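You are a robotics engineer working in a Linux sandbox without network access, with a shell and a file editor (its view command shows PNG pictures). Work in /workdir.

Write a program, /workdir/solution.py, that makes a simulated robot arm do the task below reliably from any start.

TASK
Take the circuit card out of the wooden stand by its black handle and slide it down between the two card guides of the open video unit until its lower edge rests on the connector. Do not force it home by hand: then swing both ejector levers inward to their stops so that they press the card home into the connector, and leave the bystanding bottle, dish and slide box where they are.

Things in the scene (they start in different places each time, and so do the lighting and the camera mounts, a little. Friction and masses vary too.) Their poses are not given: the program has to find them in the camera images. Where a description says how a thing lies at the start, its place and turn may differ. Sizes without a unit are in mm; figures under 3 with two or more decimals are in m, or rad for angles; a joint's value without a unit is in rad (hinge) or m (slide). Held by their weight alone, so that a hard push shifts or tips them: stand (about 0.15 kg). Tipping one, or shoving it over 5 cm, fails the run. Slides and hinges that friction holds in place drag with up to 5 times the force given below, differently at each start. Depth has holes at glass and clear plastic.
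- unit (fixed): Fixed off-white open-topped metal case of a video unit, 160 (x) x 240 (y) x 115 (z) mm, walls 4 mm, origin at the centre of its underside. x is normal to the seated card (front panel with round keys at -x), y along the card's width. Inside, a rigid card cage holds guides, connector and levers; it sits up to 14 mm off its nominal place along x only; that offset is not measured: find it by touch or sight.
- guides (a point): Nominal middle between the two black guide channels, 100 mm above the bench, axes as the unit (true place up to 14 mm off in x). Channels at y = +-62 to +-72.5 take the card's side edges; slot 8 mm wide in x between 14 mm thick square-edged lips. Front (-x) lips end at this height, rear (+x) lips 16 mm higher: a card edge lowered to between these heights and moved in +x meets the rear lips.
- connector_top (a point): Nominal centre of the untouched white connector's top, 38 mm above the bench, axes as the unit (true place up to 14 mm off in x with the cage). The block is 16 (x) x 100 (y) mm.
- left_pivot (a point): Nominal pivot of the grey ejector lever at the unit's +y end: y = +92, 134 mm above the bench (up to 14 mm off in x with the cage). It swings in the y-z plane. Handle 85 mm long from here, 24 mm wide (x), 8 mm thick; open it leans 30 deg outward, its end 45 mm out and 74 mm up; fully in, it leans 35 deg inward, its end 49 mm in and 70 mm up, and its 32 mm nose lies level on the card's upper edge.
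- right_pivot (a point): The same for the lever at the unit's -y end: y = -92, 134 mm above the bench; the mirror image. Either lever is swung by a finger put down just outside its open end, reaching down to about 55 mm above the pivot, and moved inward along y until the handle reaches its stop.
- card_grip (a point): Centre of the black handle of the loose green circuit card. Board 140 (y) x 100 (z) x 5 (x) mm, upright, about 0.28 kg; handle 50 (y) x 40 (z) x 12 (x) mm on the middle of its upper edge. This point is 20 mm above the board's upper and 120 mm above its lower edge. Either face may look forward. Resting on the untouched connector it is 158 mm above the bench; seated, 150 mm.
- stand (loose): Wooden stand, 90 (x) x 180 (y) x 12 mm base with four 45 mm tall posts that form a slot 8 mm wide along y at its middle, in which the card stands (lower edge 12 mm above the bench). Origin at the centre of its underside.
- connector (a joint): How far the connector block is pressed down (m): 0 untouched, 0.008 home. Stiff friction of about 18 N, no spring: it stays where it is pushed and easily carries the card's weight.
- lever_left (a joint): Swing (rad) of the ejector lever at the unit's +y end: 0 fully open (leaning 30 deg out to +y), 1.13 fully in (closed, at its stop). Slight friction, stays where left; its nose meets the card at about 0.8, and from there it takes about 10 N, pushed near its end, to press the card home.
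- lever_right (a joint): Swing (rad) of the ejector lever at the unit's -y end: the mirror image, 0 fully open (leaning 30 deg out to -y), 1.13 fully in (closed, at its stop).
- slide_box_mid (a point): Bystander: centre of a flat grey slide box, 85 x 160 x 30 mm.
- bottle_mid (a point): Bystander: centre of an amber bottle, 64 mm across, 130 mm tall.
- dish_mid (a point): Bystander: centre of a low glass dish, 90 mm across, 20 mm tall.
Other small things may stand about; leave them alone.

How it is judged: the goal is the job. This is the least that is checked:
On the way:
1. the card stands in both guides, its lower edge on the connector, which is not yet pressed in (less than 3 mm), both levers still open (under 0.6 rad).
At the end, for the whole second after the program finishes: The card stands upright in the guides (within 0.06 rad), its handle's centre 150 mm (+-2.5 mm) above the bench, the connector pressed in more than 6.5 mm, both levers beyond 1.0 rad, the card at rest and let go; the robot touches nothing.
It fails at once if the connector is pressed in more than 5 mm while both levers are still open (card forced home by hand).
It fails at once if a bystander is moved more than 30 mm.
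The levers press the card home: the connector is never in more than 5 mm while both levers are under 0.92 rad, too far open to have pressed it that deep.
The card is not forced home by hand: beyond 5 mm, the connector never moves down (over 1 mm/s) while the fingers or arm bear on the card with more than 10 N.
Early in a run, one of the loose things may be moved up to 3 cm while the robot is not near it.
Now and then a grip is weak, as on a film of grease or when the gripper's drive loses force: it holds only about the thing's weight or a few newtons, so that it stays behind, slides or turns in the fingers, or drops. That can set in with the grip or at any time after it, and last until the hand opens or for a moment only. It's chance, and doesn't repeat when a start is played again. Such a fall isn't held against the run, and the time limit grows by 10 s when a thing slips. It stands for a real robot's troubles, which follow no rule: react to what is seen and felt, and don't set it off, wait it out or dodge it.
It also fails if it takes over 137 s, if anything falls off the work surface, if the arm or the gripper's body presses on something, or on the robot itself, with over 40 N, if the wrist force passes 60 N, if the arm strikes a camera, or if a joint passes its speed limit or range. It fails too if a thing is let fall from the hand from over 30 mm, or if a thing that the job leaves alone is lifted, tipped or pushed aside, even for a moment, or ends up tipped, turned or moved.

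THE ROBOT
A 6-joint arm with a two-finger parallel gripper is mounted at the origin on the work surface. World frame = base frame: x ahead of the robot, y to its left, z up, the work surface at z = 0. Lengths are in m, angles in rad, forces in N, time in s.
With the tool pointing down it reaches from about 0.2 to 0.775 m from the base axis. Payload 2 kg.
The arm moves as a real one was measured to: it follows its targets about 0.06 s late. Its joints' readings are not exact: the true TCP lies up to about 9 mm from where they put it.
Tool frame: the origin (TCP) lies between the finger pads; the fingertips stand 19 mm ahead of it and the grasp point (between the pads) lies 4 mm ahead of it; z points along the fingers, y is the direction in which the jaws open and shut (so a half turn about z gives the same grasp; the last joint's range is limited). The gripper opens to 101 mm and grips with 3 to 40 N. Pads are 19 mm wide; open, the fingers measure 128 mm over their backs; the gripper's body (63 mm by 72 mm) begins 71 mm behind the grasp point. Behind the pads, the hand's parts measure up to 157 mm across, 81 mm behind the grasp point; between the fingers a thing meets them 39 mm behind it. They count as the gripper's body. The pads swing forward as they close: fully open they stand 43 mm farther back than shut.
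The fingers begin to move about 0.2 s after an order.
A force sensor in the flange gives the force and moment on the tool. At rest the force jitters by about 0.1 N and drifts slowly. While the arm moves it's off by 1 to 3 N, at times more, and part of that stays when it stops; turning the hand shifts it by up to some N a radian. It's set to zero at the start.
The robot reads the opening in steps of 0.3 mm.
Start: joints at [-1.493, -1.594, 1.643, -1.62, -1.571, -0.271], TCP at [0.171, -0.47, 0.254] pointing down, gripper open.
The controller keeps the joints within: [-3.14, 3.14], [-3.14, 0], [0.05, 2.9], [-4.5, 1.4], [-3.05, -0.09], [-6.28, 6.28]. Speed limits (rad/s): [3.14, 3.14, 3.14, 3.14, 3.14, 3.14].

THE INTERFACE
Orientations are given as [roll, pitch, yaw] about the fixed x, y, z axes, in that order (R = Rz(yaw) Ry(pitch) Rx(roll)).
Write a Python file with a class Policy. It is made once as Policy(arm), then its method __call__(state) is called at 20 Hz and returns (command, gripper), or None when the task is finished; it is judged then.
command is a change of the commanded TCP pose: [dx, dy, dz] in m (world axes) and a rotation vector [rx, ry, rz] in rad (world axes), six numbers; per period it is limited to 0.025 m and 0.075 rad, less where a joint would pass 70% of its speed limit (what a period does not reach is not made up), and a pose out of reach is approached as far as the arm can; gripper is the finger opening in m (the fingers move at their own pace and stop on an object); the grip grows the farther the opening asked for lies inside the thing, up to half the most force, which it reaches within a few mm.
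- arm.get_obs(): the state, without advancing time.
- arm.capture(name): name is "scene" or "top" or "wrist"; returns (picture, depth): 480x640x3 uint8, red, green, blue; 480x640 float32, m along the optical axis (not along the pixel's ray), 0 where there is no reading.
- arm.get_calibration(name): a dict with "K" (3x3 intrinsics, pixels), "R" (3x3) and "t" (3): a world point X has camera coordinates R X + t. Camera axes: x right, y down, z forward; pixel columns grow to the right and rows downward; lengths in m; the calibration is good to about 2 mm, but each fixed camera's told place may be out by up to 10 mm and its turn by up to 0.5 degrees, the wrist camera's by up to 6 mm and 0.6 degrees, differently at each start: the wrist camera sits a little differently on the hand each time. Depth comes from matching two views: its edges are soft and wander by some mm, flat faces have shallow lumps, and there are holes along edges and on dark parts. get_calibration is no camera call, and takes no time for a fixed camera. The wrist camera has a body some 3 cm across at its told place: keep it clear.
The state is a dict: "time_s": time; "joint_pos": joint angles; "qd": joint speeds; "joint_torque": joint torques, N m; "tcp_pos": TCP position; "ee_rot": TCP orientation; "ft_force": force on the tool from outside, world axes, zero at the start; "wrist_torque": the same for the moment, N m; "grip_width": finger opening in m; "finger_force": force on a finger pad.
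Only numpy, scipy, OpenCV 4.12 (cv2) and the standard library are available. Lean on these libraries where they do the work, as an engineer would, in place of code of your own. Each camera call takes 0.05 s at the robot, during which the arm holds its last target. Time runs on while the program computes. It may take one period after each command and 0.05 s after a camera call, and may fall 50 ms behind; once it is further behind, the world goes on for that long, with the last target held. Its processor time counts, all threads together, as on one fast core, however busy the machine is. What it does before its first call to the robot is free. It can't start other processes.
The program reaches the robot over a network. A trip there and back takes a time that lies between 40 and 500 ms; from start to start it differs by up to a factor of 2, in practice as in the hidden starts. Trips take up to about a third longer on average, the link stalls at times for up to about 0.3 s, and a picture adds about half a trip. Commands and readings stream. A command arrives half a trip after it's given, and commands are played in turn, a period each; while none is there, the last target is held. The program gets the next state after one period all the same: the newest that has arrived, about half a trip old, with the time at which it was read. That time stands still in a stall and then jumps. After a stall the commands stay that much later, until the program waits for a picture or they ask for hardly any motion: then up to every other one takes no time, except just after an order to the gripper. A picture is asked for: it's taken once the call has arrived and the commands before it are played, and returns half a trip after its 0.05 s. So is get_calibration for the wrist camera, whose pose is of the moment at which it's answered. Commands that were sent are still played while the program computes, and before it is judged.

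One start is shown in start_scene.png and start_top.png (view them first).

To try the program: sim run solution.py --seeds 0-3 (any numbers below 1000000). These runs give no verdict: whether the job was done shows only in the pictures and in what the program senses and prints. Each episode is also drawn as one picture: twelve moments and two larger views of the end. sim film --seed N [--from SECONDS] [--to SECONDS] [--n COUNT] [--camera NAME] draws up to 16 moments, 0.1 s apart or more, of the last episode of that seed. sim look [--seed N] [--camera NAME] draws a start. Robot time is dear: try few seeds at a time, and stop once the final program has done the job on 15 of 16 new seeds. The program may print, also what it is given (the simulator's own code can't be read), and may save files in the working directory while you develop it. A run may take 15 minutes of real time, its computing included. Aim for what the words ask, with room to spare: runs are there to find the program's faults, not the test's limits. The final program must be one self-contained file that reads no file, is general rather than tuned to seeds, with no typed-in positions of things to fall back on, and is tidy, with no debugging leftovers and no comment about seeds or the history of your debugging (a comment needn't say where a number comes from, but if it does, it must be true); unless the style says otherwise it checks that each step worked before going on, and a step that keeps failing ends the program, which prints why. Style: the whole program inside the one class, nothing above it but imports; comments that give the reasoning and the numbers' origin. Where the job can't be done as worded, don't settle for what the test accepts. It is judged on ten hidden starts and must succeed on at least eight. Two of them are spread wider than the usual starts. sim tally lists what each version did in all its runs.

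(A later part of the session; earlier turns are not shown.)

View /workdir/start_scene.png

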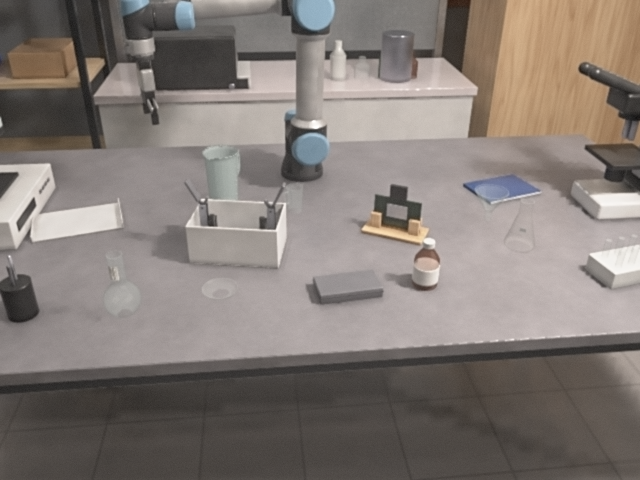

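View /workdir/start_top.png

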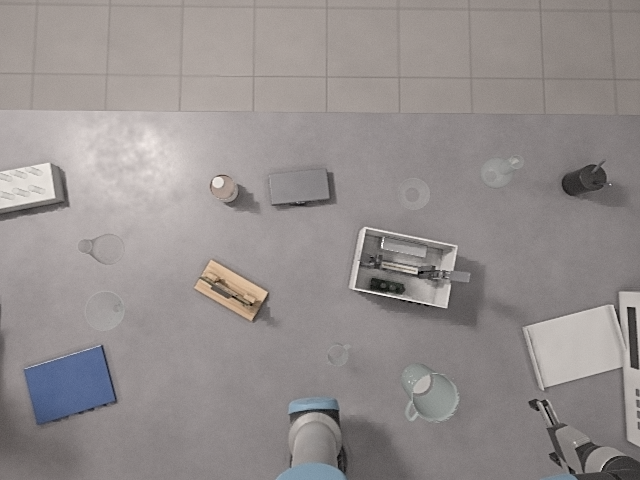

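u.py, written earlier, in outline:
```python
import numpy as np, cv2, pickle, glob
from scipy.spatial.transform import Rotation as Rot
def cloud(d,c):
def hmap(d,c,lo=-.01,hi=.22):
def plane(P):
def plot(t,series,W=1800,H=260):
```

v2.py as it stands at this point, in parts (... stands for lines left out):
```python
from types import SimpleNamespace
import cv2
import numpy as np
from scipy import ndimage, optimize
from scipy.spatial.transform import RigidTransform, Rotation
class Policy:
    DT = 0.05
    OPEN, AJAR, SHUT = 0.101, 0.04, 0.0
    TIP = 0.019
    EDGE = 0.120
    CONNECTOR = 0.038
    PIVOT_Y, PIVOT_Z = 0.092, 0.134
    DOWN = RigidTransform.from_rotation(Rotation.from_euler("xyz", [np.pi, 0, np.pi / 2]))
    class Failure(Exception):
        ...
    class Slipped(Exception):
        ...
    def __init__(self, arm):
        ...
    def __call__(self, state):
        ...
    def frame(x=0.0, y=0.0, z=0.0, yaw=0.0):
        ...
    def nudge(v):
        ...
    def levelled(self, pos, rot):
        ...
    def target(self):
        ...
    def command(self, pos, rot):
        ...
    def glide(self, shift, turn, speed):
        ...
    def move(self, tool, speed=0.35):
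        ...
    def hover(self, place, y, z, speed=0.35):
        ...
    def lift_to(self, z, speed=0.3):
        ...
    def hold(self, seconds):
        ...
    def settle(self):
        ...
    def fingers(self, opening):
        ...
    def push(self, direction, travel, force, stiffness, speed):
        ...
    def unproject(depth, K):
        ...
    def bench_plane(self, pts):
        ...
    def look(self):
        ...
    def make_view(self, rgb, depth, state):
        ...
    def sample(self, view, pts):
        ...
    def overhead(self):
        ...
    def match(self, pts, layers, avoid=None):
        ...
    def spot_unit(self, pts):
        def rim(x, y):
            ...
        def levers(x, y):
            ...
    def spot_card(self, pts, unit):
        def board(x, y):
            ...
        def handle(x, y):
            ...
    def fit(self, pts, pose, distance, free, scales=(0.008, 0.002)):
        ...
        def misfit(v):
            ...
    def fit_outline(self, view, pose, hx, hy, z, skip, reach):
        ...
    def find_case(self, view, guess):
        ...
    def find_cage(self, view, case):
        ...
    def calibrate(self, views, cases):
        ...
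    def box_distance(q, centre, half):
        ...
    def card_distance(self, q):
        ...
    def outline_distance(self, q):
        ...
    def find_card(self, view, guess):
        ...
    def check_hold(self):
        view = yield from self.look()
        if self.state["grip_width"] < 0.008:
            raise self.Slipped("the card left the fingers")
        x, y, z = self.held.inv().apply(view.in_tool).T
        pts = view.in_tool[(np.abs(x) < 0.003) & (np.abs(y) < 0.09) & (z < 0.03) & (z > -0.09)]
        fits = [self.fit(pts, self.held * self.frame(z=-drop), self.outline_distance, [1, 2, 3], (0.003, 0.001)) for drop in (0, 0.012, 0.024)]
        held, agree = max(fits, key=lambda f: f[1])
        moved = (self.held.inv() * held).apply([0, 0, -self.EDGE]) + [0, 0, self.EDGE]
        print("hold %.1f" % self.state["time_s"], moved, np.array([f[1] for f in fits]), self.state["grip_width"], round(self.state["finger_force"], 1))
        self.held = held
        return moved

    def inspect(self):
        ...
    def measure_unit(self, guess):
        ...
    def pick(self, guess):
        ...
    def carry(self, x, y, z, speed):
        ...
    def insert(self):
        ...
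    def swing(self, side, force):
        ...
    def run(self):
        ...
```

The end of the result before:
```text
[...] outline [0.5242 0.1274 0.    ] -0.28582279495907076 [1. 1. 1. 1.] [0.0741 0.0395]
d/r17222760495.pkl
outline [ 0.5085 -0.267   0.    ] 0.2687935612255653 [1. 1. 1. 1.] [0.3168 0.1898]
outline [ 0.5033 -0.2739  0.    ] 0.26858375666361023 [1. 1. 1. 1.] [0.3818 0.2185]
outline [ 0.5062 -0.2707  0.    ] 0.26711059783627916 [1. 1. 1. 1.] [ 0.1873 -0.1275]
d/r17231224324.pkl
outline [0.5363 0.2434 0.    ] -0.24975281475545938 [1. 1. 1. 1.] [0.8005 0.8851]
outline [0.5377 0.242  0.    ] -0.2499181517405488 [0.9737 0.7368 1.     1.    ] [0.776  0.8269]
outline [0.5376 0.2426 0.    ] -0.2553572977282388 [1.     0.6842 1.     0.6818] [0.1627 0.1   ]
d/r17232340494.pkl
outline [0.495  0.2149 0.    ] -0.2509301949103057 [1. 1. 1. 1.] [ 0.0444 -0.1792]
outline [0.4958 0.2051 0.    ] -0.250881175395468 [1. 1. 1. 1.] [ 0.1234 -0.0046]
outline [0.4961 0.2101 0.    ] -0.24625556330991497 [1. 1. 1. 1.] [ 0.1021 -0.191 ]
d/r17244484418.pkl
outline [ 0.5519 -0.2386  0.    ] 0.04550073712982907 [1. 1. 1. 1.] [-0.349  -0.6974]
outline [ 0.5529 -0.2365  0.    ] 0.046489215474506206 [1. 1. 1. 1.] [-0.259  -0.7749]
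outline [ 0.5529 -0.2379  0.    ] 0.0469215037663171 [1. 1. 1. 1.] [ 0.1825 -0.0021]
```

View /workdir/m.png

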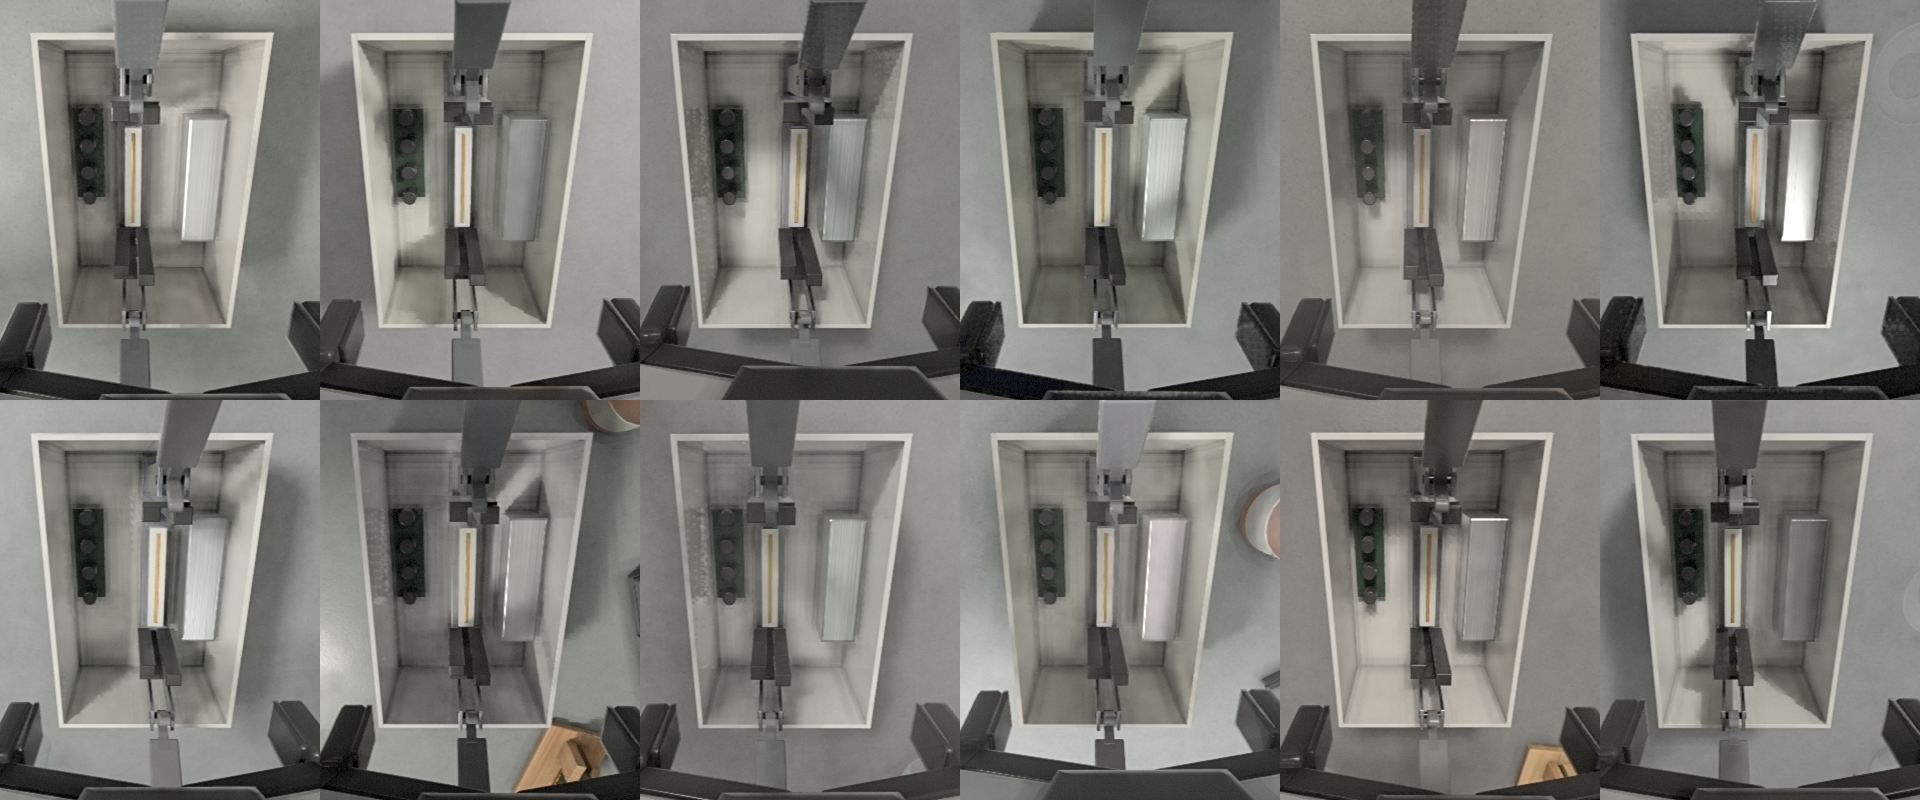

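```bash
cd /workdir; cat > solution.py <<'E'
from types import SimpleNamespace

import cv2
import numpy as np
from scipy import ndimage, optimize
from scipy.spatial.transform import RigidTransform, Rotation


class Policy:
    """Loads the circuit card into the video unit and presses it home with the two levers.

    The guides leave the card 1.5 mm of play across and 2.5 mm along its width, while arm and
    cameras are each out by several times that. So the overhead camera only says where to look.
    The wrist camera is calibrated on the unit, and then measures the unit and the card in the
    hand alike, so that what is left of its error cancels.

    The job is a generator that yields one command per period. Poses are in a "levelled" world:
    the arm's own, with tilt and height corrected by the bench as last seen from the wrist.
    Frames: the case and the cage have the unit's axes and their origin on the bench; the card
    has its origin in the handle's centre, x normal to the board and z towards the handle's top.
    """

    DT = 0.05
    TRIES = 4

    # From the task's description.
    TIP = 0.019                         # shut fingertips ahead of the TCP
    CASE = np.array([0.08, 0.12])       # half size of the case in plan
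    RIM = 0.115                         # height of the case
    FRONT_LIPS, REAR_LIPS = 0.100, 0.116
    CONNECTOR = 0.038                   # top of the untouched connector
    PIVOT_Y, PIVOT_Z = 0.092, 0.134
    EDGE = 0.120                        # card's lower edge below the handle's centre
    SEATED = 0.150                      # handle's centre when the card is home

    # Finger openings. AJAR leaves 14 mm on either side of the 12 mm handle.
    OPEN, AJAR, SHUT = 0.101, 0.04, 0.0
    # An upright lever reaches 219 mm; with the TCP here, shut fingertips pass 22 mm above it.
    CLEAR = 0.26
    # Tool pointing down in a frame, jaws along that frame's x, camera towards its +y.
    DOWN = RigidTransform.from_rotation(Rotation.from_euler("xyz", [np.pi, 0, np.pi / 2]))

    class Setback(Exception):
        """A step did not work, but may be tried again."""

    class Failure(Exception):
        """The job cannot go on."""

    def __init__(self, arm):
        self.arm = arm
        self.state = None
        self.pos = self.rot = None      # commanded TCP pose, as the arm reckons it
        self.grip = self.OPEN
        self.tilt, self.rise = Rotation.identity(), 0.0     # arm's world -> levelled world
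        self.K = self.eye = None        # wrist camera: intrinsics, and pose in the tool frame
        self.depth_scale = 1.0
        self.park = None                # where the arm is out of the overhead camera's way
        self.cage = None                # middle of the guides, on the bench
        self.rear = None                # +1 or -1: the side of the cage with the higher lips
        self.held = None                # card's pose in the tool frame
        self.tare = None                # force reading with nothing touched
        self.steps = self.run()

    def __call__(self, state):
        self.state = state
        try:
            return next(self.steps), self.grip
        except StopIteration:
            print("Done: the card is home and both levers are at their stops.")
        except self.Failure as why:
            print(f"Stopped: {why}.")
        return None

    # ---------------------------------------------------------------- the job

    def run(self):
        self.pos, self.rot = self.told_pose(self.state)
        self.park = self.frame(self.pos[0], self.pos[1], self.CLEAR + 0.1) * self.DOWN
        cal = self.arm.get_calibration("wrist")
        self.K = cal["K"]
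        world_to_camera = RigidTransform.from_components(cal["t"], Rotation.from_matrix(cal["R"]))
        self.eye = (world_to_camera * self.target()).inv()

        unit, stand = yield from self.repeat("finding unit and stand", self.survey)
        yield from self.repeat("measuring the unit", self.measure_unit, unit)
        yield from self.load_card(stand)
        yield from self.repeat("closing the levers", self.close_levers)

    def repeat(self, what, step, *args):
        for _ in range(self.TRIES):
            try:
                return (yield from step(*args))
            except self.Setback as why:
                print(f"Setback in {what}: {why}.")
        raise self.Failure(f"{what} failed {self.TRIES} times")

    def survey(self):
        """Rough poses of unit and stand, good to some 15 mm and 10 degrees."""
        yield from self.hold(self.DT)
        scene = self.overhead()
        unit, stand = self.spot_unit(scene), self.spot_stand(scene)
        if unit is None or stand is None:
            raise self.Setback(f"no {'unit' if unit is None else 'stand'} seen from above")
        return unit, stand

    def measure_unit(self, guess):
        """Calibrates the wrist camera on the case, and finds the cage in it."""
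        self.grip = self.OPEN
        yield from self.lift_to(0.30)   # from here the whole case and both levers are in view
        yield from self.move(guess * self.frame(z=0.30, yaw=np.pi) * self.DOWN)
        views = [(yield from self.look())]
        yield from self.glide(np.zeros(3), self.rot.apply([0, 0, -np.pi]))
        views.append((yield from self.look()))

        # Depth is out by up to 1 %. The rim's height is reckoned from the bench, so that error
        # shows in the rim's size, enlarged by the ratio of the two distances.
        excess = np.mean([self.find_case(view, guess)[1] for view in views])
        self.depth_scale *= 1 - excess * (1 - self.RIM / (views[0].tool * self.eye).translation[2])
        views = [self.make_view(*view.raw) for view in views]
        cases = [self.find_case(view, guess)[0] for view in views]
        cages = np.array([self.find_cage(view, case) for view, case in zip(views, cases)])
        if np.ptp(cages[:, 0]) > 0.002:
            raise self.Setback("the two views disagree about the cage's place")
        offset, lip_step = cages.mean(0)
        self.calibrate(views, cases)

        # The arm's error changes by about 1 mm per 100 mm of height, so the pose that counts
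        # is taken with the hand where it will be as the card enters the guides.
        yield from self.hover(cases[1], 0, self.REAR_LIPS + self.EDGE)
        case, _ = self.find_case((yield from self.look()), cases[1])
        self.cage, self.rear = case * self.frame(x=offset), np.sign(lip_step)

    def load_card(self, place):
        """Gets the card to rest on the connector, fetching it again from wherever it slips."""
        card = yield from self.seek_upright(place)
        for _ in range(self.TRIES):
            taken_to_unit = False
            try:
                if card is None:
                    card = yield from self.stand_up()
                place = card
                yield from self.pick(card)
                taken_to_unit = True
                yield from self.insert()
            except self.Setback as why:
                print(f"Setback in loading the card: {why}.")
                yield from self.fingers(max(self.AJAR, self.state["grip_width"] + 0.02))
            card = None
            if taken_to_unit:
                height, _ = yield from self.inspect()
                if self.SEATED - 0.002 < height < self.CONNECTOR + self.EDGE + 0.002:
                    return
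                card = yield from self.seek_upright(self.cage)
            if card is None:
                card = yield from self.seek_upright(place)
        raise self.Failure(f"loading the card failed {self.TRIES} times")

    def seek_upright(self, place):
        """Pose of a card that stands at about this place, from two looks; None without one."""
        self.grip = self.OPEN
        yield from self.lift_to(self.CLEAR)
        yield from self.hover(self.upright(place, 0), 0, self.CLEAR)
        card = self.find_upright((yield from self.look()), place)
        if card is None:
            return None
        yield from self.hover(card, 0, 0.05)
        return self.find_upright((yield from self.look()), card)

    def pick(self, card):
        self.grip = self.AJAR
        yield from self.hold(0.3)
        # The fingertips end 4 mm above the board, with the pads on the handle's whole height.
        yield from self.hover(card, 0, 0.003, speed=0.1)
        self.held = self.target().inv() * card
        yield from self.close_on(0.012)
        # The hold is checked at 20 mm, when the card is still between the stand's 45 mm posts.
        lift = 0.02
        yield from self.glide([0, 0, lift], speed=0.06)
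        slid = yield from self.check_hold()
        if slid > 0.0025:
            yield from self.glide([0, 0, min(0, slid + 0.001 - lift)], speed=0.03)
            raise self.Setback(f"the card slid {1e3 * slid:.0f} mm in the fingers as it was lifted")

    def insert(self):
        over_levers = self.CLEAR - self.TIP
        yield from self.lift_to(over_levers + self.EDGE)
        # Down to the rear lips the card stays 2.5 mm to the front, which gives it 4 mm of play.
        front = -0.0025
        yield from self.carry(front, 0, over_levers, 0.35)
        yield from self.carry(front, 0, 0.2, 0.2)       # 35 mm above the levers' noses
        yield from self.check_hold()
        self.tare = self.state["ft_force"]
        yield from self.carry(front, 0, self.REAR_LIPS + 0.004, 0.12, guarded=True)

        # The first try is straight in. Later ones lean to the rear lips, which lead the card into
        # the slot, and search along y in steps of the 2.5 mm of play.
        for x, y in 1e-3 * np.array([(0.3, 0), (1.8, 0), (1.8, 2.5), (1.8, -2.5), (3.3, 0)]):
            yield from self.carry(front, y, self.REAR_LIPS - 0.005, 0.04)
            yield from self.carry(x, y, self.FRONT_LIPS + 0.003, 0.04)
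            # 2.5 mm past the lips: on the arm's 12 N/mm a miss is plain, yet cannot pass 30 N.
            yield from self.carry(x, y, self.FRONT_LIPS - 0.0025, 0.015)
            slid = yield from self.check_hold()
            if self.load()[2] < 5 and slid > -0.001:
                break
            print("The card caught on the guides; trying again beside that spot.")
            yield from self.glide([0, 0, 0.006], speed=0.04)
        else:
            raise self.Failure("the card does not enter the guides")

        yield from self.carry(x, y, self.CONNECTOR + 0.009, 0.06, guarded=True)
        yield from self.check_hold()
        yield from self.carry(x, y, self.CONNECTOR + 0.0015, 0.03)
        yield from self.touch_down()
        yield from self.fingers(self.AJAR)

    def touch_down(self):
        """Lowers the card until its 2.7 N of weight are taken off the hand.

        The readings come late, so this goes in steps and waits for each: 0.5 mm add at most
        6 N, well short of the 18 N that move the connector. If nothing is felt in 4 mm, the card
        is sliding in the fingers or stands already; the look that follows settles it.
        """
        yield from self.settle()
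        self.tare = self.state["ft_force"]
        for _ in range(8):
            yield from self.glide([0, 0, -0.0005])
            yield from self.settle()
            if self.load()[2] > 2.5:
                return

    def close_levers(self):
        for side in (-1, 1):
            yield from self.swing(side)
        height, swings = yield from self.inspect()
        # The stops are at 1.13 rad; the camera reads a lever to about 0.03 rad.
        if not (abs(height - self.SEATED) < 0.0015 and np.all(swings > 1.07)):
            raise self.Setback(f"handle at {1e3 * height:.1f} mm, levers at {swings.round(2)} rad")

    def swing(self, side):
        """Pushes one lever to its stop with the flank of the shut fingers."""
        reach = 0.06    # fingertips above the pivot: 10 mm below the closed lever's end
        height = self.PIVOT_Z + reach + self.TIP
        # At the stop the handle leans in by 35 degrees; add half of it and half of a finger.
        lean = np.radians(35)
        stop = self.PIVOT_Y - reach * np.tan(lean) + 0.004 / np.cos(lean) + 0.01
        inward = self.cage.rotation.apply([0, -side, 0])

        self.grip = self.SHUT
        yield from self.hover(self.cage, side * 0.16, self.CLEAR)   # 12 mm outside the open end
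        yield from self.hover(self.cage, side * 0.16, height, speed=0.12)
        yield from self.settle()
        self.tare = self.state["ft_force"]
        # The lever swings freely until its nose meets the card, with the TCP at 89 mm.
        yield from self.hover(self.cage, side * 0.095, height, speed=0.07)
        # 30 N are three times what the lever should need; 45 N are for one that drags.
        for force, speed in ((30, 0.015), (45, 0.004)):
            short = yield from self.push(inward, self.cage.apply([0, side * stop, 0]), force, speed)
            if short < 0.003:
                break
        yield from self.glide(-0.012 * inward, speed=0.05)
        yield from self.lift_to(self.CLEAR)

    def stand_up(self):
        """Stands a card that lies on the bench on its lower edge, and returns its pose.

        Its faces are out of reach, so the handle is taken by its ends. The card turns about
        its lower edge, which spares the pads the moment of its weight.
        """
        yield from self.lift_to(self.park.translation[2])
        yield from self.move(self.park)
        yield from self.settle()
        scene = self.overhead()
        card = self.spot_lying(scene)
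        if card is None:
            raise self.Failure("the card is neither upright nor flat on the bench")
        yield from self.move(card * self.frame(x=0.3) * self.end_grasp(0))
        yield from self.move(card * self.frame(x=0.16) * self.end_grasp(0))
        view = yield from self.look()
        for margin in (0.025, 0.01):
            card = self.refit_card(view, card, margin)

        # The hand leans 35 degrees at first and 55 the other way in the end. With the TCP 17 mm
        # up, the pads' lower corners clear the bench by 2 mm once they are on the handle.
        grasp = card * self.frame(x=0.017 - card.translation[2]) * self.end_grasp(np.radians(35))
        edge = card.apply([0, 0, -self.EDGE])
        turn = card.rotation.apply([0, np.arccos(card.rotation.apply([0, 0, 1])[2]), 0])
        if not self.has_room(scene.pts, grasp, edge, turn):
            raise self.Failure("the card lies where the hand has no room to pick it up")
        self.grip = 0.075
        yield from self.move(grasp * self.frame(z=-0.06), speed=0.25)
        yield from self.move(grasp, speed=0.06)
        self.held = self.target().inv() * card
        yield from self.close_on(0.05)
        yield from self.glide([0, 0, 0.002], turn, speed=0.25, about=edge + [0, 0, self.rise])

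        # On its 5 mm edge the card topples beyond 2.6 degrees, so it is first set plumb by eye.
        view = yield from self.look()
        if self.state["grip_width"] < 0.04:
            raise self.Setback("the card left the fingers")
        card = self.refit_card(view, view.tool * self.held, 0.015)
        plumb = self.upright(card, self.EDGE + 0.002)
        yield from self.move(plumb * card.inv() * view.tool, speed=0.05)
        yield from self.touch_down()
        yield from self.fingers(0.075)
        yield from self.move(self.target() * self.frame(z=-0.06), speed=0.1)
        yield from self.lift_to(self.CLEAR)
        # Undoing the tilt first keeps the last joint from winding up by a whole turn.
        yield from self.glide(np.zeros(3), -turn * 55 / 90)
        yield from self.hover(self.frame(*card.translation[:2]), 0, self.CLEAR)
        card = yield from self.seek_upright(plumb)
        if card is None:
            raise self.Setback("the card fell over again")
        return card

    @staticmethod
    def end_grasp(lean):
        """Tool in the frame of a lying card: jaws across the handle's ends, camera on top."""
        s, c = np.sin(lean), np.cos(lean)
        return RigidTransform.from_rotation(Rotation.from_matrix([[s, 0, -c], [0, -1, 0], [-c, 0, -s]]))

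    def has_room(self, pts, grasp, edge, turn):
        """Whether fingers, body with wrist, and camera miss all points while standing the card up."""
        parts = [([0, 0, -0.03], [0.015, 0.06, 0.045]), ([0, 0, -0.23], [0.045, 0.07, 0.165]),
                 (self.eye.translation, [0.025] * 3)]
        pts = pts[pts[:, 2] > 0.025]    # lower ones are the bench and the card itself
        for u in np.linspace(0, 1, 7):
            local = grasp.inv().apply(Rotation.from_rotvec(-u * turn).apply(pts - edge) + edge)
            if sum(np.sum(self.box_distance(local, *part) < 0) for part in parts) > 10:
                return False
        return True

    # ---------------------------------------------------------------- motion

    @staticmethod
    def frame(x=0.0, y=0.0, z=0.0, yaw=0.0):
        return RigidTransform.from_components([x, y, z], Rotation.from_euler("z", yaw))

    def upright(self, pose, z):
        """The pose set plumb at height z. A half turn changes nothing, so yaw stays within +-90."""
        along = pose.rotation.apply([0, 1, 0])
        yaw = np.arctan2(along[1], along[0]) % np.pi - np.pi / 2
        return self.frame(*pose.translation[:2], z, yaw)

    @staticmethod
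    def told_pose(state):
        return np.array(state["tcp_pos"]), Rotation.from_euler("xyz", state["ee_rot"])

    def levelled(self, pos, rot):
        return RigidTransform.from_components(pos - [0, 0, self.rise], self.tilt * rot)

    def target(self):
        return self.levelled(self.pos, self.rot)

    def load(self):
        return np.asarray(self.state["ft_force"]) - self.tare

    def command(self, pos, rot):
        step = np.r_[pos - self.pos, (rot * self.rot.inv()).as_rotvec()]
        self.pos, self.rot = pos, rot
        return step

    def glide(self, shift, turn=(0, 0, 0), speed=0.35, about=None):
        """Shifts the TCP and turns it about a point (itself by default), easing in and out."""
        pos, rot, shift, turn = self.pos, self.rot, np.array(shift), np.array(turn)
        about = pos if about is None else about
        # Tilting the hand swings the wrist, some 0.3 m behind the TCP, and that counts as way.
        way, angle = np.linalg.norm(shift) + 0.3 * np.hypot(*turn[:2]), np.linalg.norm(turn)
        # The ease peaks at 1.5 way / time and 6 way / time^2. Turning stays under the command
        # limit of 1.5 rad/s, and 1 m/s^2 add only a tenth to the weight that the pads carry.
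        time = max(1.5 * way / speed, np.sqrt(6 * way / 1.0), 1.5 * angle / 1.4, np.sqrt(6 * angle / 4.0))
        periods = max(1, int(np.ceil(time / self.DT)))
        for u in np.arange(1, periods + 1) / periods:
            u = u * u * (3 - 2 * u)
            turned = Rotation.from_rotvec(u * turn)
            yield self.command(about + turned.apply(pos - about) + u * shift, turned * rot)

    def move(self, tool, speed=0.35):
        turn = (self.tilt.inv() * tool.rotation * self.rot.inv()).as_rotvec()
        yield from self.glide(tool.translation + [0, 0, self.rise] - self.pos, turn, speed)

    def hover(self, place, y, z, speed=0.35):
        yield from self.move(place * self.frame(0, y, z) * self.DOWN, speed)

    def lift_to(self, z):
        yield from self.glide([0, 0, max(0, z + self.rise - self.pos[2])], speed=0.3)

    def carry(self, x, y, z, speed, guarded=False):
        """Takes the middle of the card's lower edge to a point of the cage, x towards the rear."""
        card = self.cage * self.frame(self.rear * x, y, z + self.EDGE)
        for step in self.move(card * self.held.inv(), speed):
            yield step
            if self.state["grip_width"] < 0.008:
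                raise self.Setback("the card left the fingers")
            # Motion alone upsets the reading by up to 3 N, so 10 N are a real contact.
            if guarded and self.load()[2] > 10:
                yield from self.glide([0, 0, self.state["tcp_pos"][2] - self.pos[2]])
                raise self.Setback("the card met something on its way down")

    def push(self, direction, goal, force, speed):
        """Pushes to a standstill with about this force; returns how far short of the goal.

        The readings are too late to stop on. But the arm yields by about 1 mm per 9 N sideways,
        so a target that leads the last reported position by a set length bounds the force.
        """
        yield from self.settle()
        best, since = np.inf, self.state["time_s"]
        while True:
            short = (goal - self.state["tcp_pos"]) @ direction
            lead = (self.pos - self.state["tcp_pos"]) @ direction
            load = np.linalg.norm(self.load())
            if short < best - 0.0003:
                best, since = short, self.state["time_s"]
            # Without load, a pause may be the link's: it is given longer than any round trip.
            if load > force or self.state["time_s"] - since > (0.7 if load > 0.7 * force else 2.0):
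                return short
            step = np.clip(min(force / 9000 - lead, short + 0.008 - lead), 0, speed * self.DT)
            yield self.command(self.pos + step * direction, self.rot)

    def hold(self, seconds):
        for _ in range(round(seconds / self.DT)):
            yield np.zeros(6)

    def settle(self):
        """Waits until all commands are played: only then is this call to the arm answered."""
        yield from self.hold(0.15)
        self.arm.get_calibration("wrist")
        self.state = self.arm.get_obs()

    def fingers(self, opening):
        """Orders an opening and waits until the fingers have reached it, or grip, or stand still."""
        self.grip = opening
        yield from self.hold(0.4)
        last = np.inf
        for _ in range(8):
            yield from self.settle()
            width = self.state["grip_width"]
            gripping = opening < width and self.state["finger_force"] > 10
            if gripping or abs(width - opening) < 0.001 or width == last:
                return
            last = width

    def close_on(self, thickness):
        yield from self.fingers(self.SHUT)
        if abs(self.state["grip_width"] - thickness) > 0.004:
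            raise self.Setback(f"the fingers closed to {1e3 * self.state['grip_width']:.0f} mm, not on the handle")

    # ---------------------------------------------------------------- overhead camera

    @staticmethod
    def unproject(depth, K):
        v, u = np.nonzero(depth > 0)
        d = depth[v, u]
        return np.c_[(u - K[0, 2]) / K[0, 0] * d, (v - K[1, 2]) / K[1, 1] * d, d]

    @staticmethod
    def bench_plane(pts):
        """(a, b, c) of z = a x + b y + c; the bench is most of what lies near z = 0."""
        pts = pts[::16]
        pts = pts[np.abs(pts[:, 2]) < 0.035]
        A = np.c_[pts[:, :2], np.ones(len(pts))]
        plane = np.array([0, 0, np.median(pts[:, 2])])
        for band in (0.015, 0.008, 0.005, 0.003, 0.003):
            on = np.abs(A @ plane - pts[:, 2]) < band
            plane = np.linalg.lstsq(A[on], pts[on, 2], rcond=None)[0]
        return plane

    def overhead(self):
        """Points ahead of the robot, with heights and colours relative to the bench's."""
        rgb, depth = self.arm.capture("top")
        cal = self.arm.get_calibration("top")
        pts = (self.unproject(depth, cal["K"]) - cal["t"]) @ cal["R"]
        keep = (np.hypot(pts[:, 0], pts[:, 1]) < 0.95) & (pts[:, 0] > 0.1)
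        pts, colour = pts[keep], rgb[depth > 0][keep] + 1.0
        pts[:, 2] -= np.c_[pts[:, :2], np.ones(len(pts))] @ self.bench_plane(pts)
        colour /= np.median(colour[np.abs(pts[:, 2]) < 0.005], 0)
        return SimpleNamespace(pts=pts, colour=colour)

    def match(self, layers, least, span=90):
        """Best pose in plan, on a 5 mm and 5 degree grid, or None if it scores under `least`.

        A layer is a set of points and a function that gives weighted regions of the thing's
        frame. Each region adds its weight times the share of it that the points cover.
        """
        cell = 0.005
        wx, wy = np.mgrid[0:201, -200:201] * cell
        gx, gy = np.mgrid[-34:35, -34:35] * cell
        grids = []
        for pts, _ in layers:
            i, j = np.rint(pts[:, :2] / cell).astype(int).T
            grid = np.zeros(wx.shape, np.float32)
            grid[i, j + 200] = 1
            grids.append(cv2.dilate(grid, np.ones((3, 3))))     # depth edges wander by a cell
        in_reach = np.hypot(wx, wy) < 0.8
        found = []
        for yaw in np.radians(np.arange(-span, span, 5)):
            x, y = gx * np.cos(yaw) + gy * np.sin(yaw), gy * np.cos(yaw) - gx * np.sin(yaw)
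            score = sum(cv2.filter2D(grid, -1, np.float32(sum(w * m / m.sum() for w, m in regions(x, y))))
                        for grid, (_, regions) in zip(grids, layers))
            at = np.where(in_reach, score, -np.inf).argmax()
            found.append((score.flat[at], wx.flat[at], wy.flat[at], yaw))
        score, x, y, yaw = max(found)
        return self.frame(x, y, 0, yaw) if score > least else None

    def spot_unit(self, scene):
        """The unit is a hollow rectangle of walls with a lever standing over each end."""
        def walls(x, y):
            out = np.maximum(abs(x) - self.CASE[0], abs(y) - self.CASE[1]) + 0.002
            return [(1, abs(out) < 0.005), (-0.5, abs(out - 0.028) < 0.008), (-0.5, (out < -0.025) & (abs(x) > 0.04))]

        def levers(x, y):
            return [(0.5, (abs(x) < 0.015) & (abs(abs(y) - 0.118) < 0.012))]

        z = scene.pts[:, 2]
        return self.match([(scene.pts[(z > 0.06) & (z < 0.13)], walls),
                           (scene.pts[(z > 0.16) & (z < 0.23)], levers)], 0.6)

    def spot_stand(self, scene):
        """From above the card is a thin line with little depth, but its stand's wood is plain."""
        def base(x, y):
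            out = np.maximum(abs(x) - 0.045, abs(y) - 0.09)
            return [(1, (out < 0.005) & (abs(x) > 0.015)), (-1, abs(out - 0.018) < 0.008)]

        red, _, blue = scene.colour.T
        return self.match([(scene.pts[(red > 1.2 * blue) & (abs(scene.pts[:, 2]) < 0.06)], base)], 0.4)

    def spot_lying(self, scene):
        """A lying card is a flat, dark rectangle, with the handle's dark square on one side."""
        def card(x, y):
            board = np.maximum(abs(x + 0.07) - 0.05, abs(y) - 0.07)
            handle = np.maximum(abs(x) - 0.02, abs(y) - 0.025)
            return [(0.7, board < 0), (0.3, handle < 0), (-1, abs(np.minimum(board, handle) - 0.018) < 0.008)]

        dark = (scene.colour.mean(1) < 0.65) & (abs(scene.pts[:, 2]) < 0.025)
        place = self.match([(scene.pts[dark], card)], 0.6, span=180)
        # The card's x points up and its z along the matched x; the handle is 12 mm thick.
        laid = RigidTransform.from_components([0, 0, 0.006], Rotation.from_matrix([[0, 0, 1], [0, -1, 0], [1, 0, 0]]))
        return None if place is None else place * laid

    # ---------------------------------------------------------------- wrist camera

    def look(self):
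        yield from self.hold(0.2)       # three times the arm's lag
        rgb, depth = self.arm.capture("wrist")
        self.state = self.arm.get_obs()
        pos, rot = self.told_pose(self.state)
        # Motion that the controller cut short is not made up, so go on from where the arm is.
        if np.linalg.norm(pos - self.pos) > 0.005 or (rot * self.rot.inv()).magnitude() > 0.03:
            self.pos, self.rot = pos, rot
        return self.make_view(rgb, depth, self.state)

    def make_view(self, rgb, depth, state):
        """Points of a picture in the tool frame and in the world, which it levels anew."""
        pos, rot = self.told_pose(state)
        in_tool = self.eye.apply(self.unproject(self.depth_scale * depth * (depth < 0.8), self.K))
        a, b, c = self.bench_plane(rot.apply(in_tool) + pos)
        self.tilt = Rotation.align_vectors([[0, 0, 1]], [[-a, -b, 1]])[0]
        self.rise = a * pos[0] + b * pos[1] + c
        tool = self.levelled(pos, rot)
        return SimpleNamespace(raw=(rgb, depth, state), grey=rgb.mean(2, dtype=np.float32), tool=tool,
                               in_tool=in_tool, pts=tool.apply(in_tool))

    def some(self, values, what):
        if len(values) < 15:
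            raise self.Setback(f"{what} not seen")
        return values

    def fit(self, pts, pose, distance, free, widths=(8, 2)):
        """Moves a shape onto points along the free axes (0-2 shifts, 3-5 turns of its frame).

        The robust loss narrows through `widths` (mm). Returns the pose and the share of points
        within 1.5 mm of the shape.
        """
        local = pose.inv().apply(pts[::max(1, len(pts) // 1000)])
        units = np.diag([1e-3] * 3 + [1e-2] * 3)[free]      # each moves a point by about 1 mm

        def misfit(v):
            v = v @ units
            return 1e3 * distance(Rotation.from_rotvec(v[3:]).apply(local - v[:3], inverse=True))

        v = np.zeros(len(free))
        for width in widths:
            result = optimize.least_squares(misfit, v, loss="cauchy", f_scale=width, ftol=1e-4, max_nfev=25)
            v = result.x
        v = v @ units
        return pose * RigidTransform.from_components(v[:3], Rotation.from_rotvec(v[3:])), np.mean(abs(result.fun) < 1.5)

    def fit_rectangle(self, view, pose, half, z, gap, what):
        """Fits a bright level rectangle to the picture's edges, which are far sharper than depth's.

        The middle `gap` of the short sides is left out. Returns the pose, and by what share
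        the rectangle looks too large.
        """
        hx, hy = half
        edges = [(s * hx, y, z, s, 0, 0) for s in (1, -1) for y in np.arange(0.008 - hy, hy - 0.007, 0.006)]
        edges += [(x, s * hy, z, 0, s, 0) for s in (1, -1) for x in np.arange(0.004 - hx, hx - 0.003, 0.004)
                  if abs(x) >= gap / 2]
        pts, normals = np.hsplit(np.array(edges), 2)
        across = np.arange(-0.004, 0.004, 0.0001)
        probes = (pts[:, None] + normals[:, None] * across[:, None]).reshape(-1, 3)
        # How far each edge point moves outward with x, y, yaw and size.
        A = np.c_[normals[:, :2], np.cross(pts, normals)[:, 2], np.sum(pts * normals, 1)]
        for _ in range(2):
            u, v, w = self.K @ ((view.tool * self.eye).inv() * pose).apply(probes).T
            profiles = ndimage.map_coordinates(view.grey, [v / w, u / w], order=1, mode="nearest")
            slopes = ndimage.gaussian_filter1d(profiles.reshape(len(pts), -1), 6, order=1)
            found = 1e3 * across[slopes.argmin(1)]
            result = optimize.least_squares(lambda p: A @ p - found, np.zeros(4), loss="cauchy", f_scale=0.3)
            dx, dy, yaw, excess = 1e-3 * result.x
            pose = pose * self.frame(dx, dy, 0, yaw)
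        if np.mean(abs(result.fun) < 0.7) < 0.5:
            raise self.Setback(f"the outline of {what} is unclear")
        return pose, excess

    def find_case(self, view, guess):
        local = guess.inv().apply(view.pts)
        near = np.all(abs(local - [0, 0, self.RIM - 0.01]) < [*(self.CASE + 0.035), 0.012], 1)
        rough, _ = self.fit(self.some(view.pts[near], "the case"), guess,
                            lambda q: (abs(q[:, :2]) - self.CASE).max(1) + 0.002, [0, 1, 5])
        return self.fit_rectangle(view, rough, self.CASE, self.RIM, 0.07, "the case")   # levers cross the rim

    def find_cage(self, view, case):
        """The cage's offset along x, and how much higher its +x lips are than its -x lips."""
        x, y, z = case.inv().apply(view.pts).T
        levers = (abs(x) < 0.035) & (abs(abs(y) - 0.11) < 0.03) & (abs(z - 0.18) < 0.015)
        rough = np.percentile(self.some(x[levers], "the levers"), [5, 95]).mean()
        block, _ = self.fit_rectangle(view, case * self.frame(x=rough), (0.008, 0.05), self.CONNECTOR, 0,
                                      "the connector")
        offset = case.inv().apply(block.translation)[0]
        guides = (abs(abs(y) - 0.068) < 0.004) & (z < self.PIVOT_Z)
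        plus, minus = (np.percentile(self.some(z[guides & (abs(x - offset - s * 0.012) < 0.004)], "the guides"), 80)
                       for s in (1, -1))
        return offset, plus - minus

    def calibrate(self, views, cases):
        """Corrects the camera's pose on the hand from two views half a turn apart.

        A half turn mirrors all things about the tool's axis. So the mean of the two verticals
        runs along that axis, and the mean of the case's two places lies on it. Turn about the
        axis and place along it come from the open hand, which is in the same pictures.
        """
        axis = sum(view.tool.rotation.inv().apply([0, 0, -1]) for view in views)
        straighten = Rotation.align_vectors([[0, 0, 1]], [axis])[0]
        places = [(view.tool.inv() * case).apply([0, 0, self.RIM]) for view, case in zip(views, cases)]
        fix = RigidTransform.from_components(straighten.apply(np.mean(places, 0)) * [-1, -1, 0], straighten)

        # As this camera shows them, the flanks of links and fingers lie at x = 10 mm, the links
        # over 70 mm behind the TCP, and the open fingers around y = +-56 mm.
        hand = fix.apply(np.vstack([view.in_tool[view.in_tool[:, 2] < 0] for view in views]))
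        x, y, z = hand.T
        links = (abs(x - 0.01) < 0.004) & (z < -0.07)
        left, right = (np.median(self.some(hand[links & (abs(s * y - 0.055) < 0.012)], "the hand"), 0) for s in (1, -1))
        yaw = np.arctan2(*(left - right)[:2])
        flanks = (abs(x - 0.01) < 0.0015) & (abs(abs(y) - 0.056) < 0.004) & (abs(z + 0.03) < 0.02)
        tips = np.percentile(self.some(z[flanks], "the fingers"), 98)
        # Fully open, the fingertips stand 43 mm farther back than shut.
        self.eye = self.frame(z=self.TIP - 0.043 - tips, yaw=yaw) * fix * self.eye

    @staticmethod
    def box_distance(q, centre, half):
        d = abs(q - centre) - half
        return np.linalg.norm(np.maximum(d, 0), axis=1) + np.minimum(d.max(1), 0)

    def card_distance(self, q):
        """Signed distance to the card: its handle and its board."""
        return np.minimum(self.box_distance(q, [0, 0, 0], [0.006, 0.025, 0.02]),
                          self.box_distance(q, [0, 0, -0.07], [0.0025, 0.07, 0.05]))

    def outline_distance(self, q):
        """The same within the card's plane. The handle is drawn on into the board, to leave no seam."""
        return np.minimum(self.box_distance(q[:, 1:], [0, -0.05], [0.025, 0.07]),
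                          self.box_distance(q[:, 1:], [0, -0.07], [0.07, 0.05]))

    def find_upright(self, view, place):
        """The handle is the highest thing within 60 mm of the place; the card's top 55 mm are fitted."""
        place = self.upright(place, 0)
        pts = view.pts[view.in_tool[:, 2] > 0]      # the open fingers end behind the TCP
        local = place.inv().apply(pts)
        near = local[np.all(abs(local[:, :2]) < 0.06, 1) & (local[:, 2] > self.EDGE + 0.01)]
        if len(near) < 100:
            return None
        x, y, top = np.median(near[near[:, 2] > np.percentile(near[:, 2], 95) - 0.004], 0)
        on = np.all(abs(local - [x, y, top - 0.025]) < [0.03, 0.08, 0.03], 1)
        card, share = self.fit(pts[on], place * self.frame(x, y, top - 0.02), self.card_distance, list(range(6)))
        # The pads will set the card plumb; they can do so for the few degrees that a slot allows.
        plumb = card.rotation.apply([0, 0, 1])[2] > np.cos(np.radians(15))
        return self.upright(card, card.translation[2]) if share > 0.6 and plumb else None

    def refit_card(self, view, card, margin):
        """Refines the pose of a card that shows its face, from what stands off the bench near it."""
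        pts = view.pts[view.pts[:, 2] > 0.003]
        near = self.some(pts[self.card_distance(card.inv().apply(pts)) < margin], "the card")
        card, share = self.fit(near, card, self.card_distance, list(range(6)), (5, 2, 0.7))
        if share < 0.4:     # the chips on the board are no part of the model
            raise self.Setback("the card's pose is unclear")
        return card

    def check_hold(self):
        """Measures how the card sits in the fingers, and returns how far it has slid out since last.

        The pads fix its plane. The camera lies almost in that plane and sees the steps of its
        outline, which give the shift and turn within it.
        """
        view = yield from self.look()
        if self.state["grip_width"] < 0.008:
            raise self.Setback("the card left the fingers")
        local = self.held.inv().apply(view.in_tool)
        pts = view.in_tool[np.all(abs(local + [0, 0, 0.03]) < [0.003, 0.085, 0.06], 1)]
        starts = [self.held * RigidTransform.from_components([0, 0, -slid], Rotation.from_euler("x", turn))
                  for slid, turn in ((0, 0), (0.012, 0), (0.024, 0), (0.006, 0.25), (0.006, -0.25))]
        fits = [self.fit(pts, start, self.outline_distance, [1, 2, 3], (3, 1)) for start in starts if len(pts) > 100]
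        held, share = max(fits, key=lambda fit: fit[1], default=(None, 0))
        if share < 0.35:    # a good fit has over 0.55; the rest of the points lie on the board's face
            raise self.Failure("it cannot be made out how the card sits in the fingers")
        slid = -(self.held.inv() * held).translation[2]
        self.held = held
        return slid

    def inspect(self):
        """Height of the handle's centre in the guides, and both levers' swing; nan for what is not seen."""
        yield from self.lift_to(self.CLEAR)
        self.grip = self.OPEN
        # 40 mm off the middle, the camera sees the outer faces of both closed levers.
        yield from self.hover(self.cage, -0.04, self.CLEAR + 0.01)
        view = yield from self.look()
        x, y, z = self.cage.inv().apply(view.pts[view.in_tool[:, 2] > 0]).T
        middle = abs(x) < 0.008
        top = middle & (abs(y) < 0.02) & (z > self.SEATED + 0.01)
        height = np.percentile(z[top], 70) - 0.02 if top.sum() > 100 else np.nan
        swings = np.full(2, np.nan)
        for i, side in enumerate((1, -1)):
            inward, up = self.PIVOT_Y - side * y, z - self.PIVOT_Z
            radius = np.hypot(inward, up)
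            on = middle & (radius > 0.05) & (radius < 0.075) & (up > 0.035) & (abs(inward) < 0.05)
            if on.sum() > 20:
                # The face in view is the upper one, 4 mm off the handle's middle.
                lean = np.arctan2(inward[on], up[on])
                swings[i] = np.radians(30) + np.median(lean + np.sign(lean) * np.arcsin(0.004 / radius[on]))
        return height, swings
E
cat > trace.txt <<'E'

_B1 = Policy
class Policy(_B1):
    def _t(self): return '%.1f' % self.state['time_s']
    def check_hold(self):
        h = self.held; r = yield from super().check_hold()
        print(self._t(), 'hold', ((h.inv()*self.held).apply([0,0,-.12])+[0,0,.12])*1000, 'share %.2f' % max(self._sh[-5:]), None if self.tare is None else self.load().round(1)); return r
    def fit(self, *a):
        r = super().fit(*a); self._sh = getattr(self, '_sh', []) + [r[1]]; return r
    def inspect(self):
        r = yield from super().inspect(); print(self._t(), 'inspect %.4f' % r[0], r[1]); return r
    def push(self, *a):
        r = yield from super().push(*a); print(self._t(), 'push %.4f' % r, self.load().round(1)); return r
    def touch_down(self):
        z = self.pos[2]; yield from super().touch_down(); print(self._t(), 'touch %.4f' % (z - self.pos[2]), self.load().round(1))
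    def find_upright(self, *a):
        r = super().find_upright(*a); print(self._t(), 'upright', r is not None and (r.translation, round(r.rotation.as_rotvec()[2],3)), '%.2f' % self._sh[-1]); return r
    def refit_card(self, *a):
        r = super().refit_card(*a); print(self._t(), 'refit', r.translation, r.rotation.apply([0,0,1]), r.rotation.apply([0,1,0]), '%.2f' % self._sh[-1]); return r
E
cat > t5.py <<'E'
from u import *
import time
from scipy.spatial.transform import RigidTransform as RT
src=open('solution.py').read().replace('        return self.frame(x, y, 0, yaw) if score > least','        print("  %.2f"%score,np.array([x,y,yaw]),"rival %.2f"%max([f[0] for f in found if np.hypot(f[1]-x,f[2]-y)>.1]+[0]),end="")\n        return self.frame(x, y, 0, yaw) if score > least');ns={};exec(src,ns)
p=ns['Policy'](None)
class A:
    def capture(s,n): return cur['rgb'],cur['depth']
    def get_calibration(s,n): return cur['cal']
p.arm=A()
for f in sorted(glob.glob('d/r1[67]*')):
    for cur in pickle.load(open(f,'rb'))['shots']:
        if cur['cam']=='top':
            t=time.time();sc=p.overhead();print(f[3:9],end='');p.spot_unit(sc);p.spot_stand(sc);p.spot_lying(sc);print(' %.2f'%(time.time()-t))
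E
python3 t5.py
```

```text
162884  1.21 [ 0.49   -0.26    0.2618] rival 0.46  0.91 [0.565  0.265  0.2618] rival 0.00  0.63 [ 0.425  -0.22    1.7453] rival 0.62 1.33
162929  1.06 [ 0.545   0.145  -0.3491] rival 0.45  0.99 [ 0.53   -0.22    0.0873] rival 0.00  0.78 [ 0.12   -0.07    2.0944] rival 0.76 1.18
168108  1.14 [ 0.445   0.285  -0.0873] rival 0.37  0.96 [ 0.515  -0.185   0.2618] rival 0.00  0.63 [0.4    0.375  1.5708] rival 0.62 1.18
168920  1.22 [ 0.425  -0.09   -0.1745] rival 0.57  0.94 [0.56   0.15   0.0873] rival 0.00  0.63 [0.115  0.725  2.5307] rival 0.62 1.17
168975  1.26 [ 0.42   -0.3    -0.1745] rival 0.43  0.98 [ 0.455   0.175  -0.1745] rival 0.00  0.70 [ 0.17   -0.065   1.2217] rival 0.65 1.15
169093  1.34 [0.38   0.335  0.1745] rival 0.45  0.96 [ 0.51   -0.165   0.2618] rival 0.00  0.68 [0.325  0.42   1.5708] rival 0.62 1.33
169673  1.22 [ 0.45   -0.205   0.1745] rival 0.50  0.96 [ 0.615   0.12   -0.0873] rival 0.00  0.74 [ 0.18   -0.065   1.2217] rival 0.72 1.21
170360  1.14 [ 0.51   -0.24   -0.1745] rival 0.38  0.98 [ 0.415   0.15   -0.2618] rival 0.00  0.59 [0.2    0.68   1.8326] rival 0.58 1.22
170388  0.95 [ 0.48    0.155  -0.1745] rival 0.39  0.95 [ 0.44   -0.31   -0.1745] rival 0.00  0.71 [ 0.11   -0.12   -2.7053] rival 0.69 1.18
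170419  1.00 [ 0.51    0.13   -0.2618] rival 0.40  0.87 [ 0.555  -0.195  -0.6109] rival 0.00  0.57 [0.43   0.255  2.1817] rival 0.56 1.20
172227  1.21 [ 0.49   -0.26    0.2618] rival 0.46  0.91 [0.565  0.265  0.2618] rival 0.00  0.63 [ 0.425  -0.22    1.7453] rival 0.62 1.18
172227  1.19 [ 0.495  -0.265   0.2618] rival 0.35  0.89 [0.565  0.265  0.2618] rival 0.00  0.67 [ 0.125  -0.075  -3.1416] rival 0.66 1.20
172312  1.39 [ 0.53    0.245  -0.2618] rival 0.44  0.94 [ 0.515  -0.265  -0.0873] rival 0.00  0.60 [ 0.47    0.25   -2.3562] rival 0.56 1.15
172312  1.39 [ 0.53    0.245  -0.2618] rival 0.46  0.96 [ 0.515 -0.265  0.   ] rival 0.00  1.00 [ 0.635 -0.045  0.   ] rival 0.85 1.16
172323  1.35 [ 0.5     0.21   -0.2618] rival 0.41  0.91 [ 0.595  -0.155  -0.3491] rival 0.00  0.69 [ 0.24    0.76   -0.1745] rival 0.68 1.20
172323  1.13 [ 0.5     0.21   -0.2618] rival 0.40  0.91 [ 0.595  -0.155  -0.3491] rival 0.00  0.69 [0.23  0.765 0.   ] rival 0.66 1.20
172444  1.12 [ 0.545  -0.245   0.0873] rival 0.39  0.94 [ 0.58    0.105  -0.3491] rival 0.00  0.68 [ 0.485  -0.18    1.5708] rival 0.65 1.21
172444  1.01 [ 0.545  -0.245   0.0873] rival 0.40  0.94 [ 0.58    0.105  -0.3491] rival 0.00  0.68 [ 0.475  -0.17    1.5708] rival 0.62 1.21
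```

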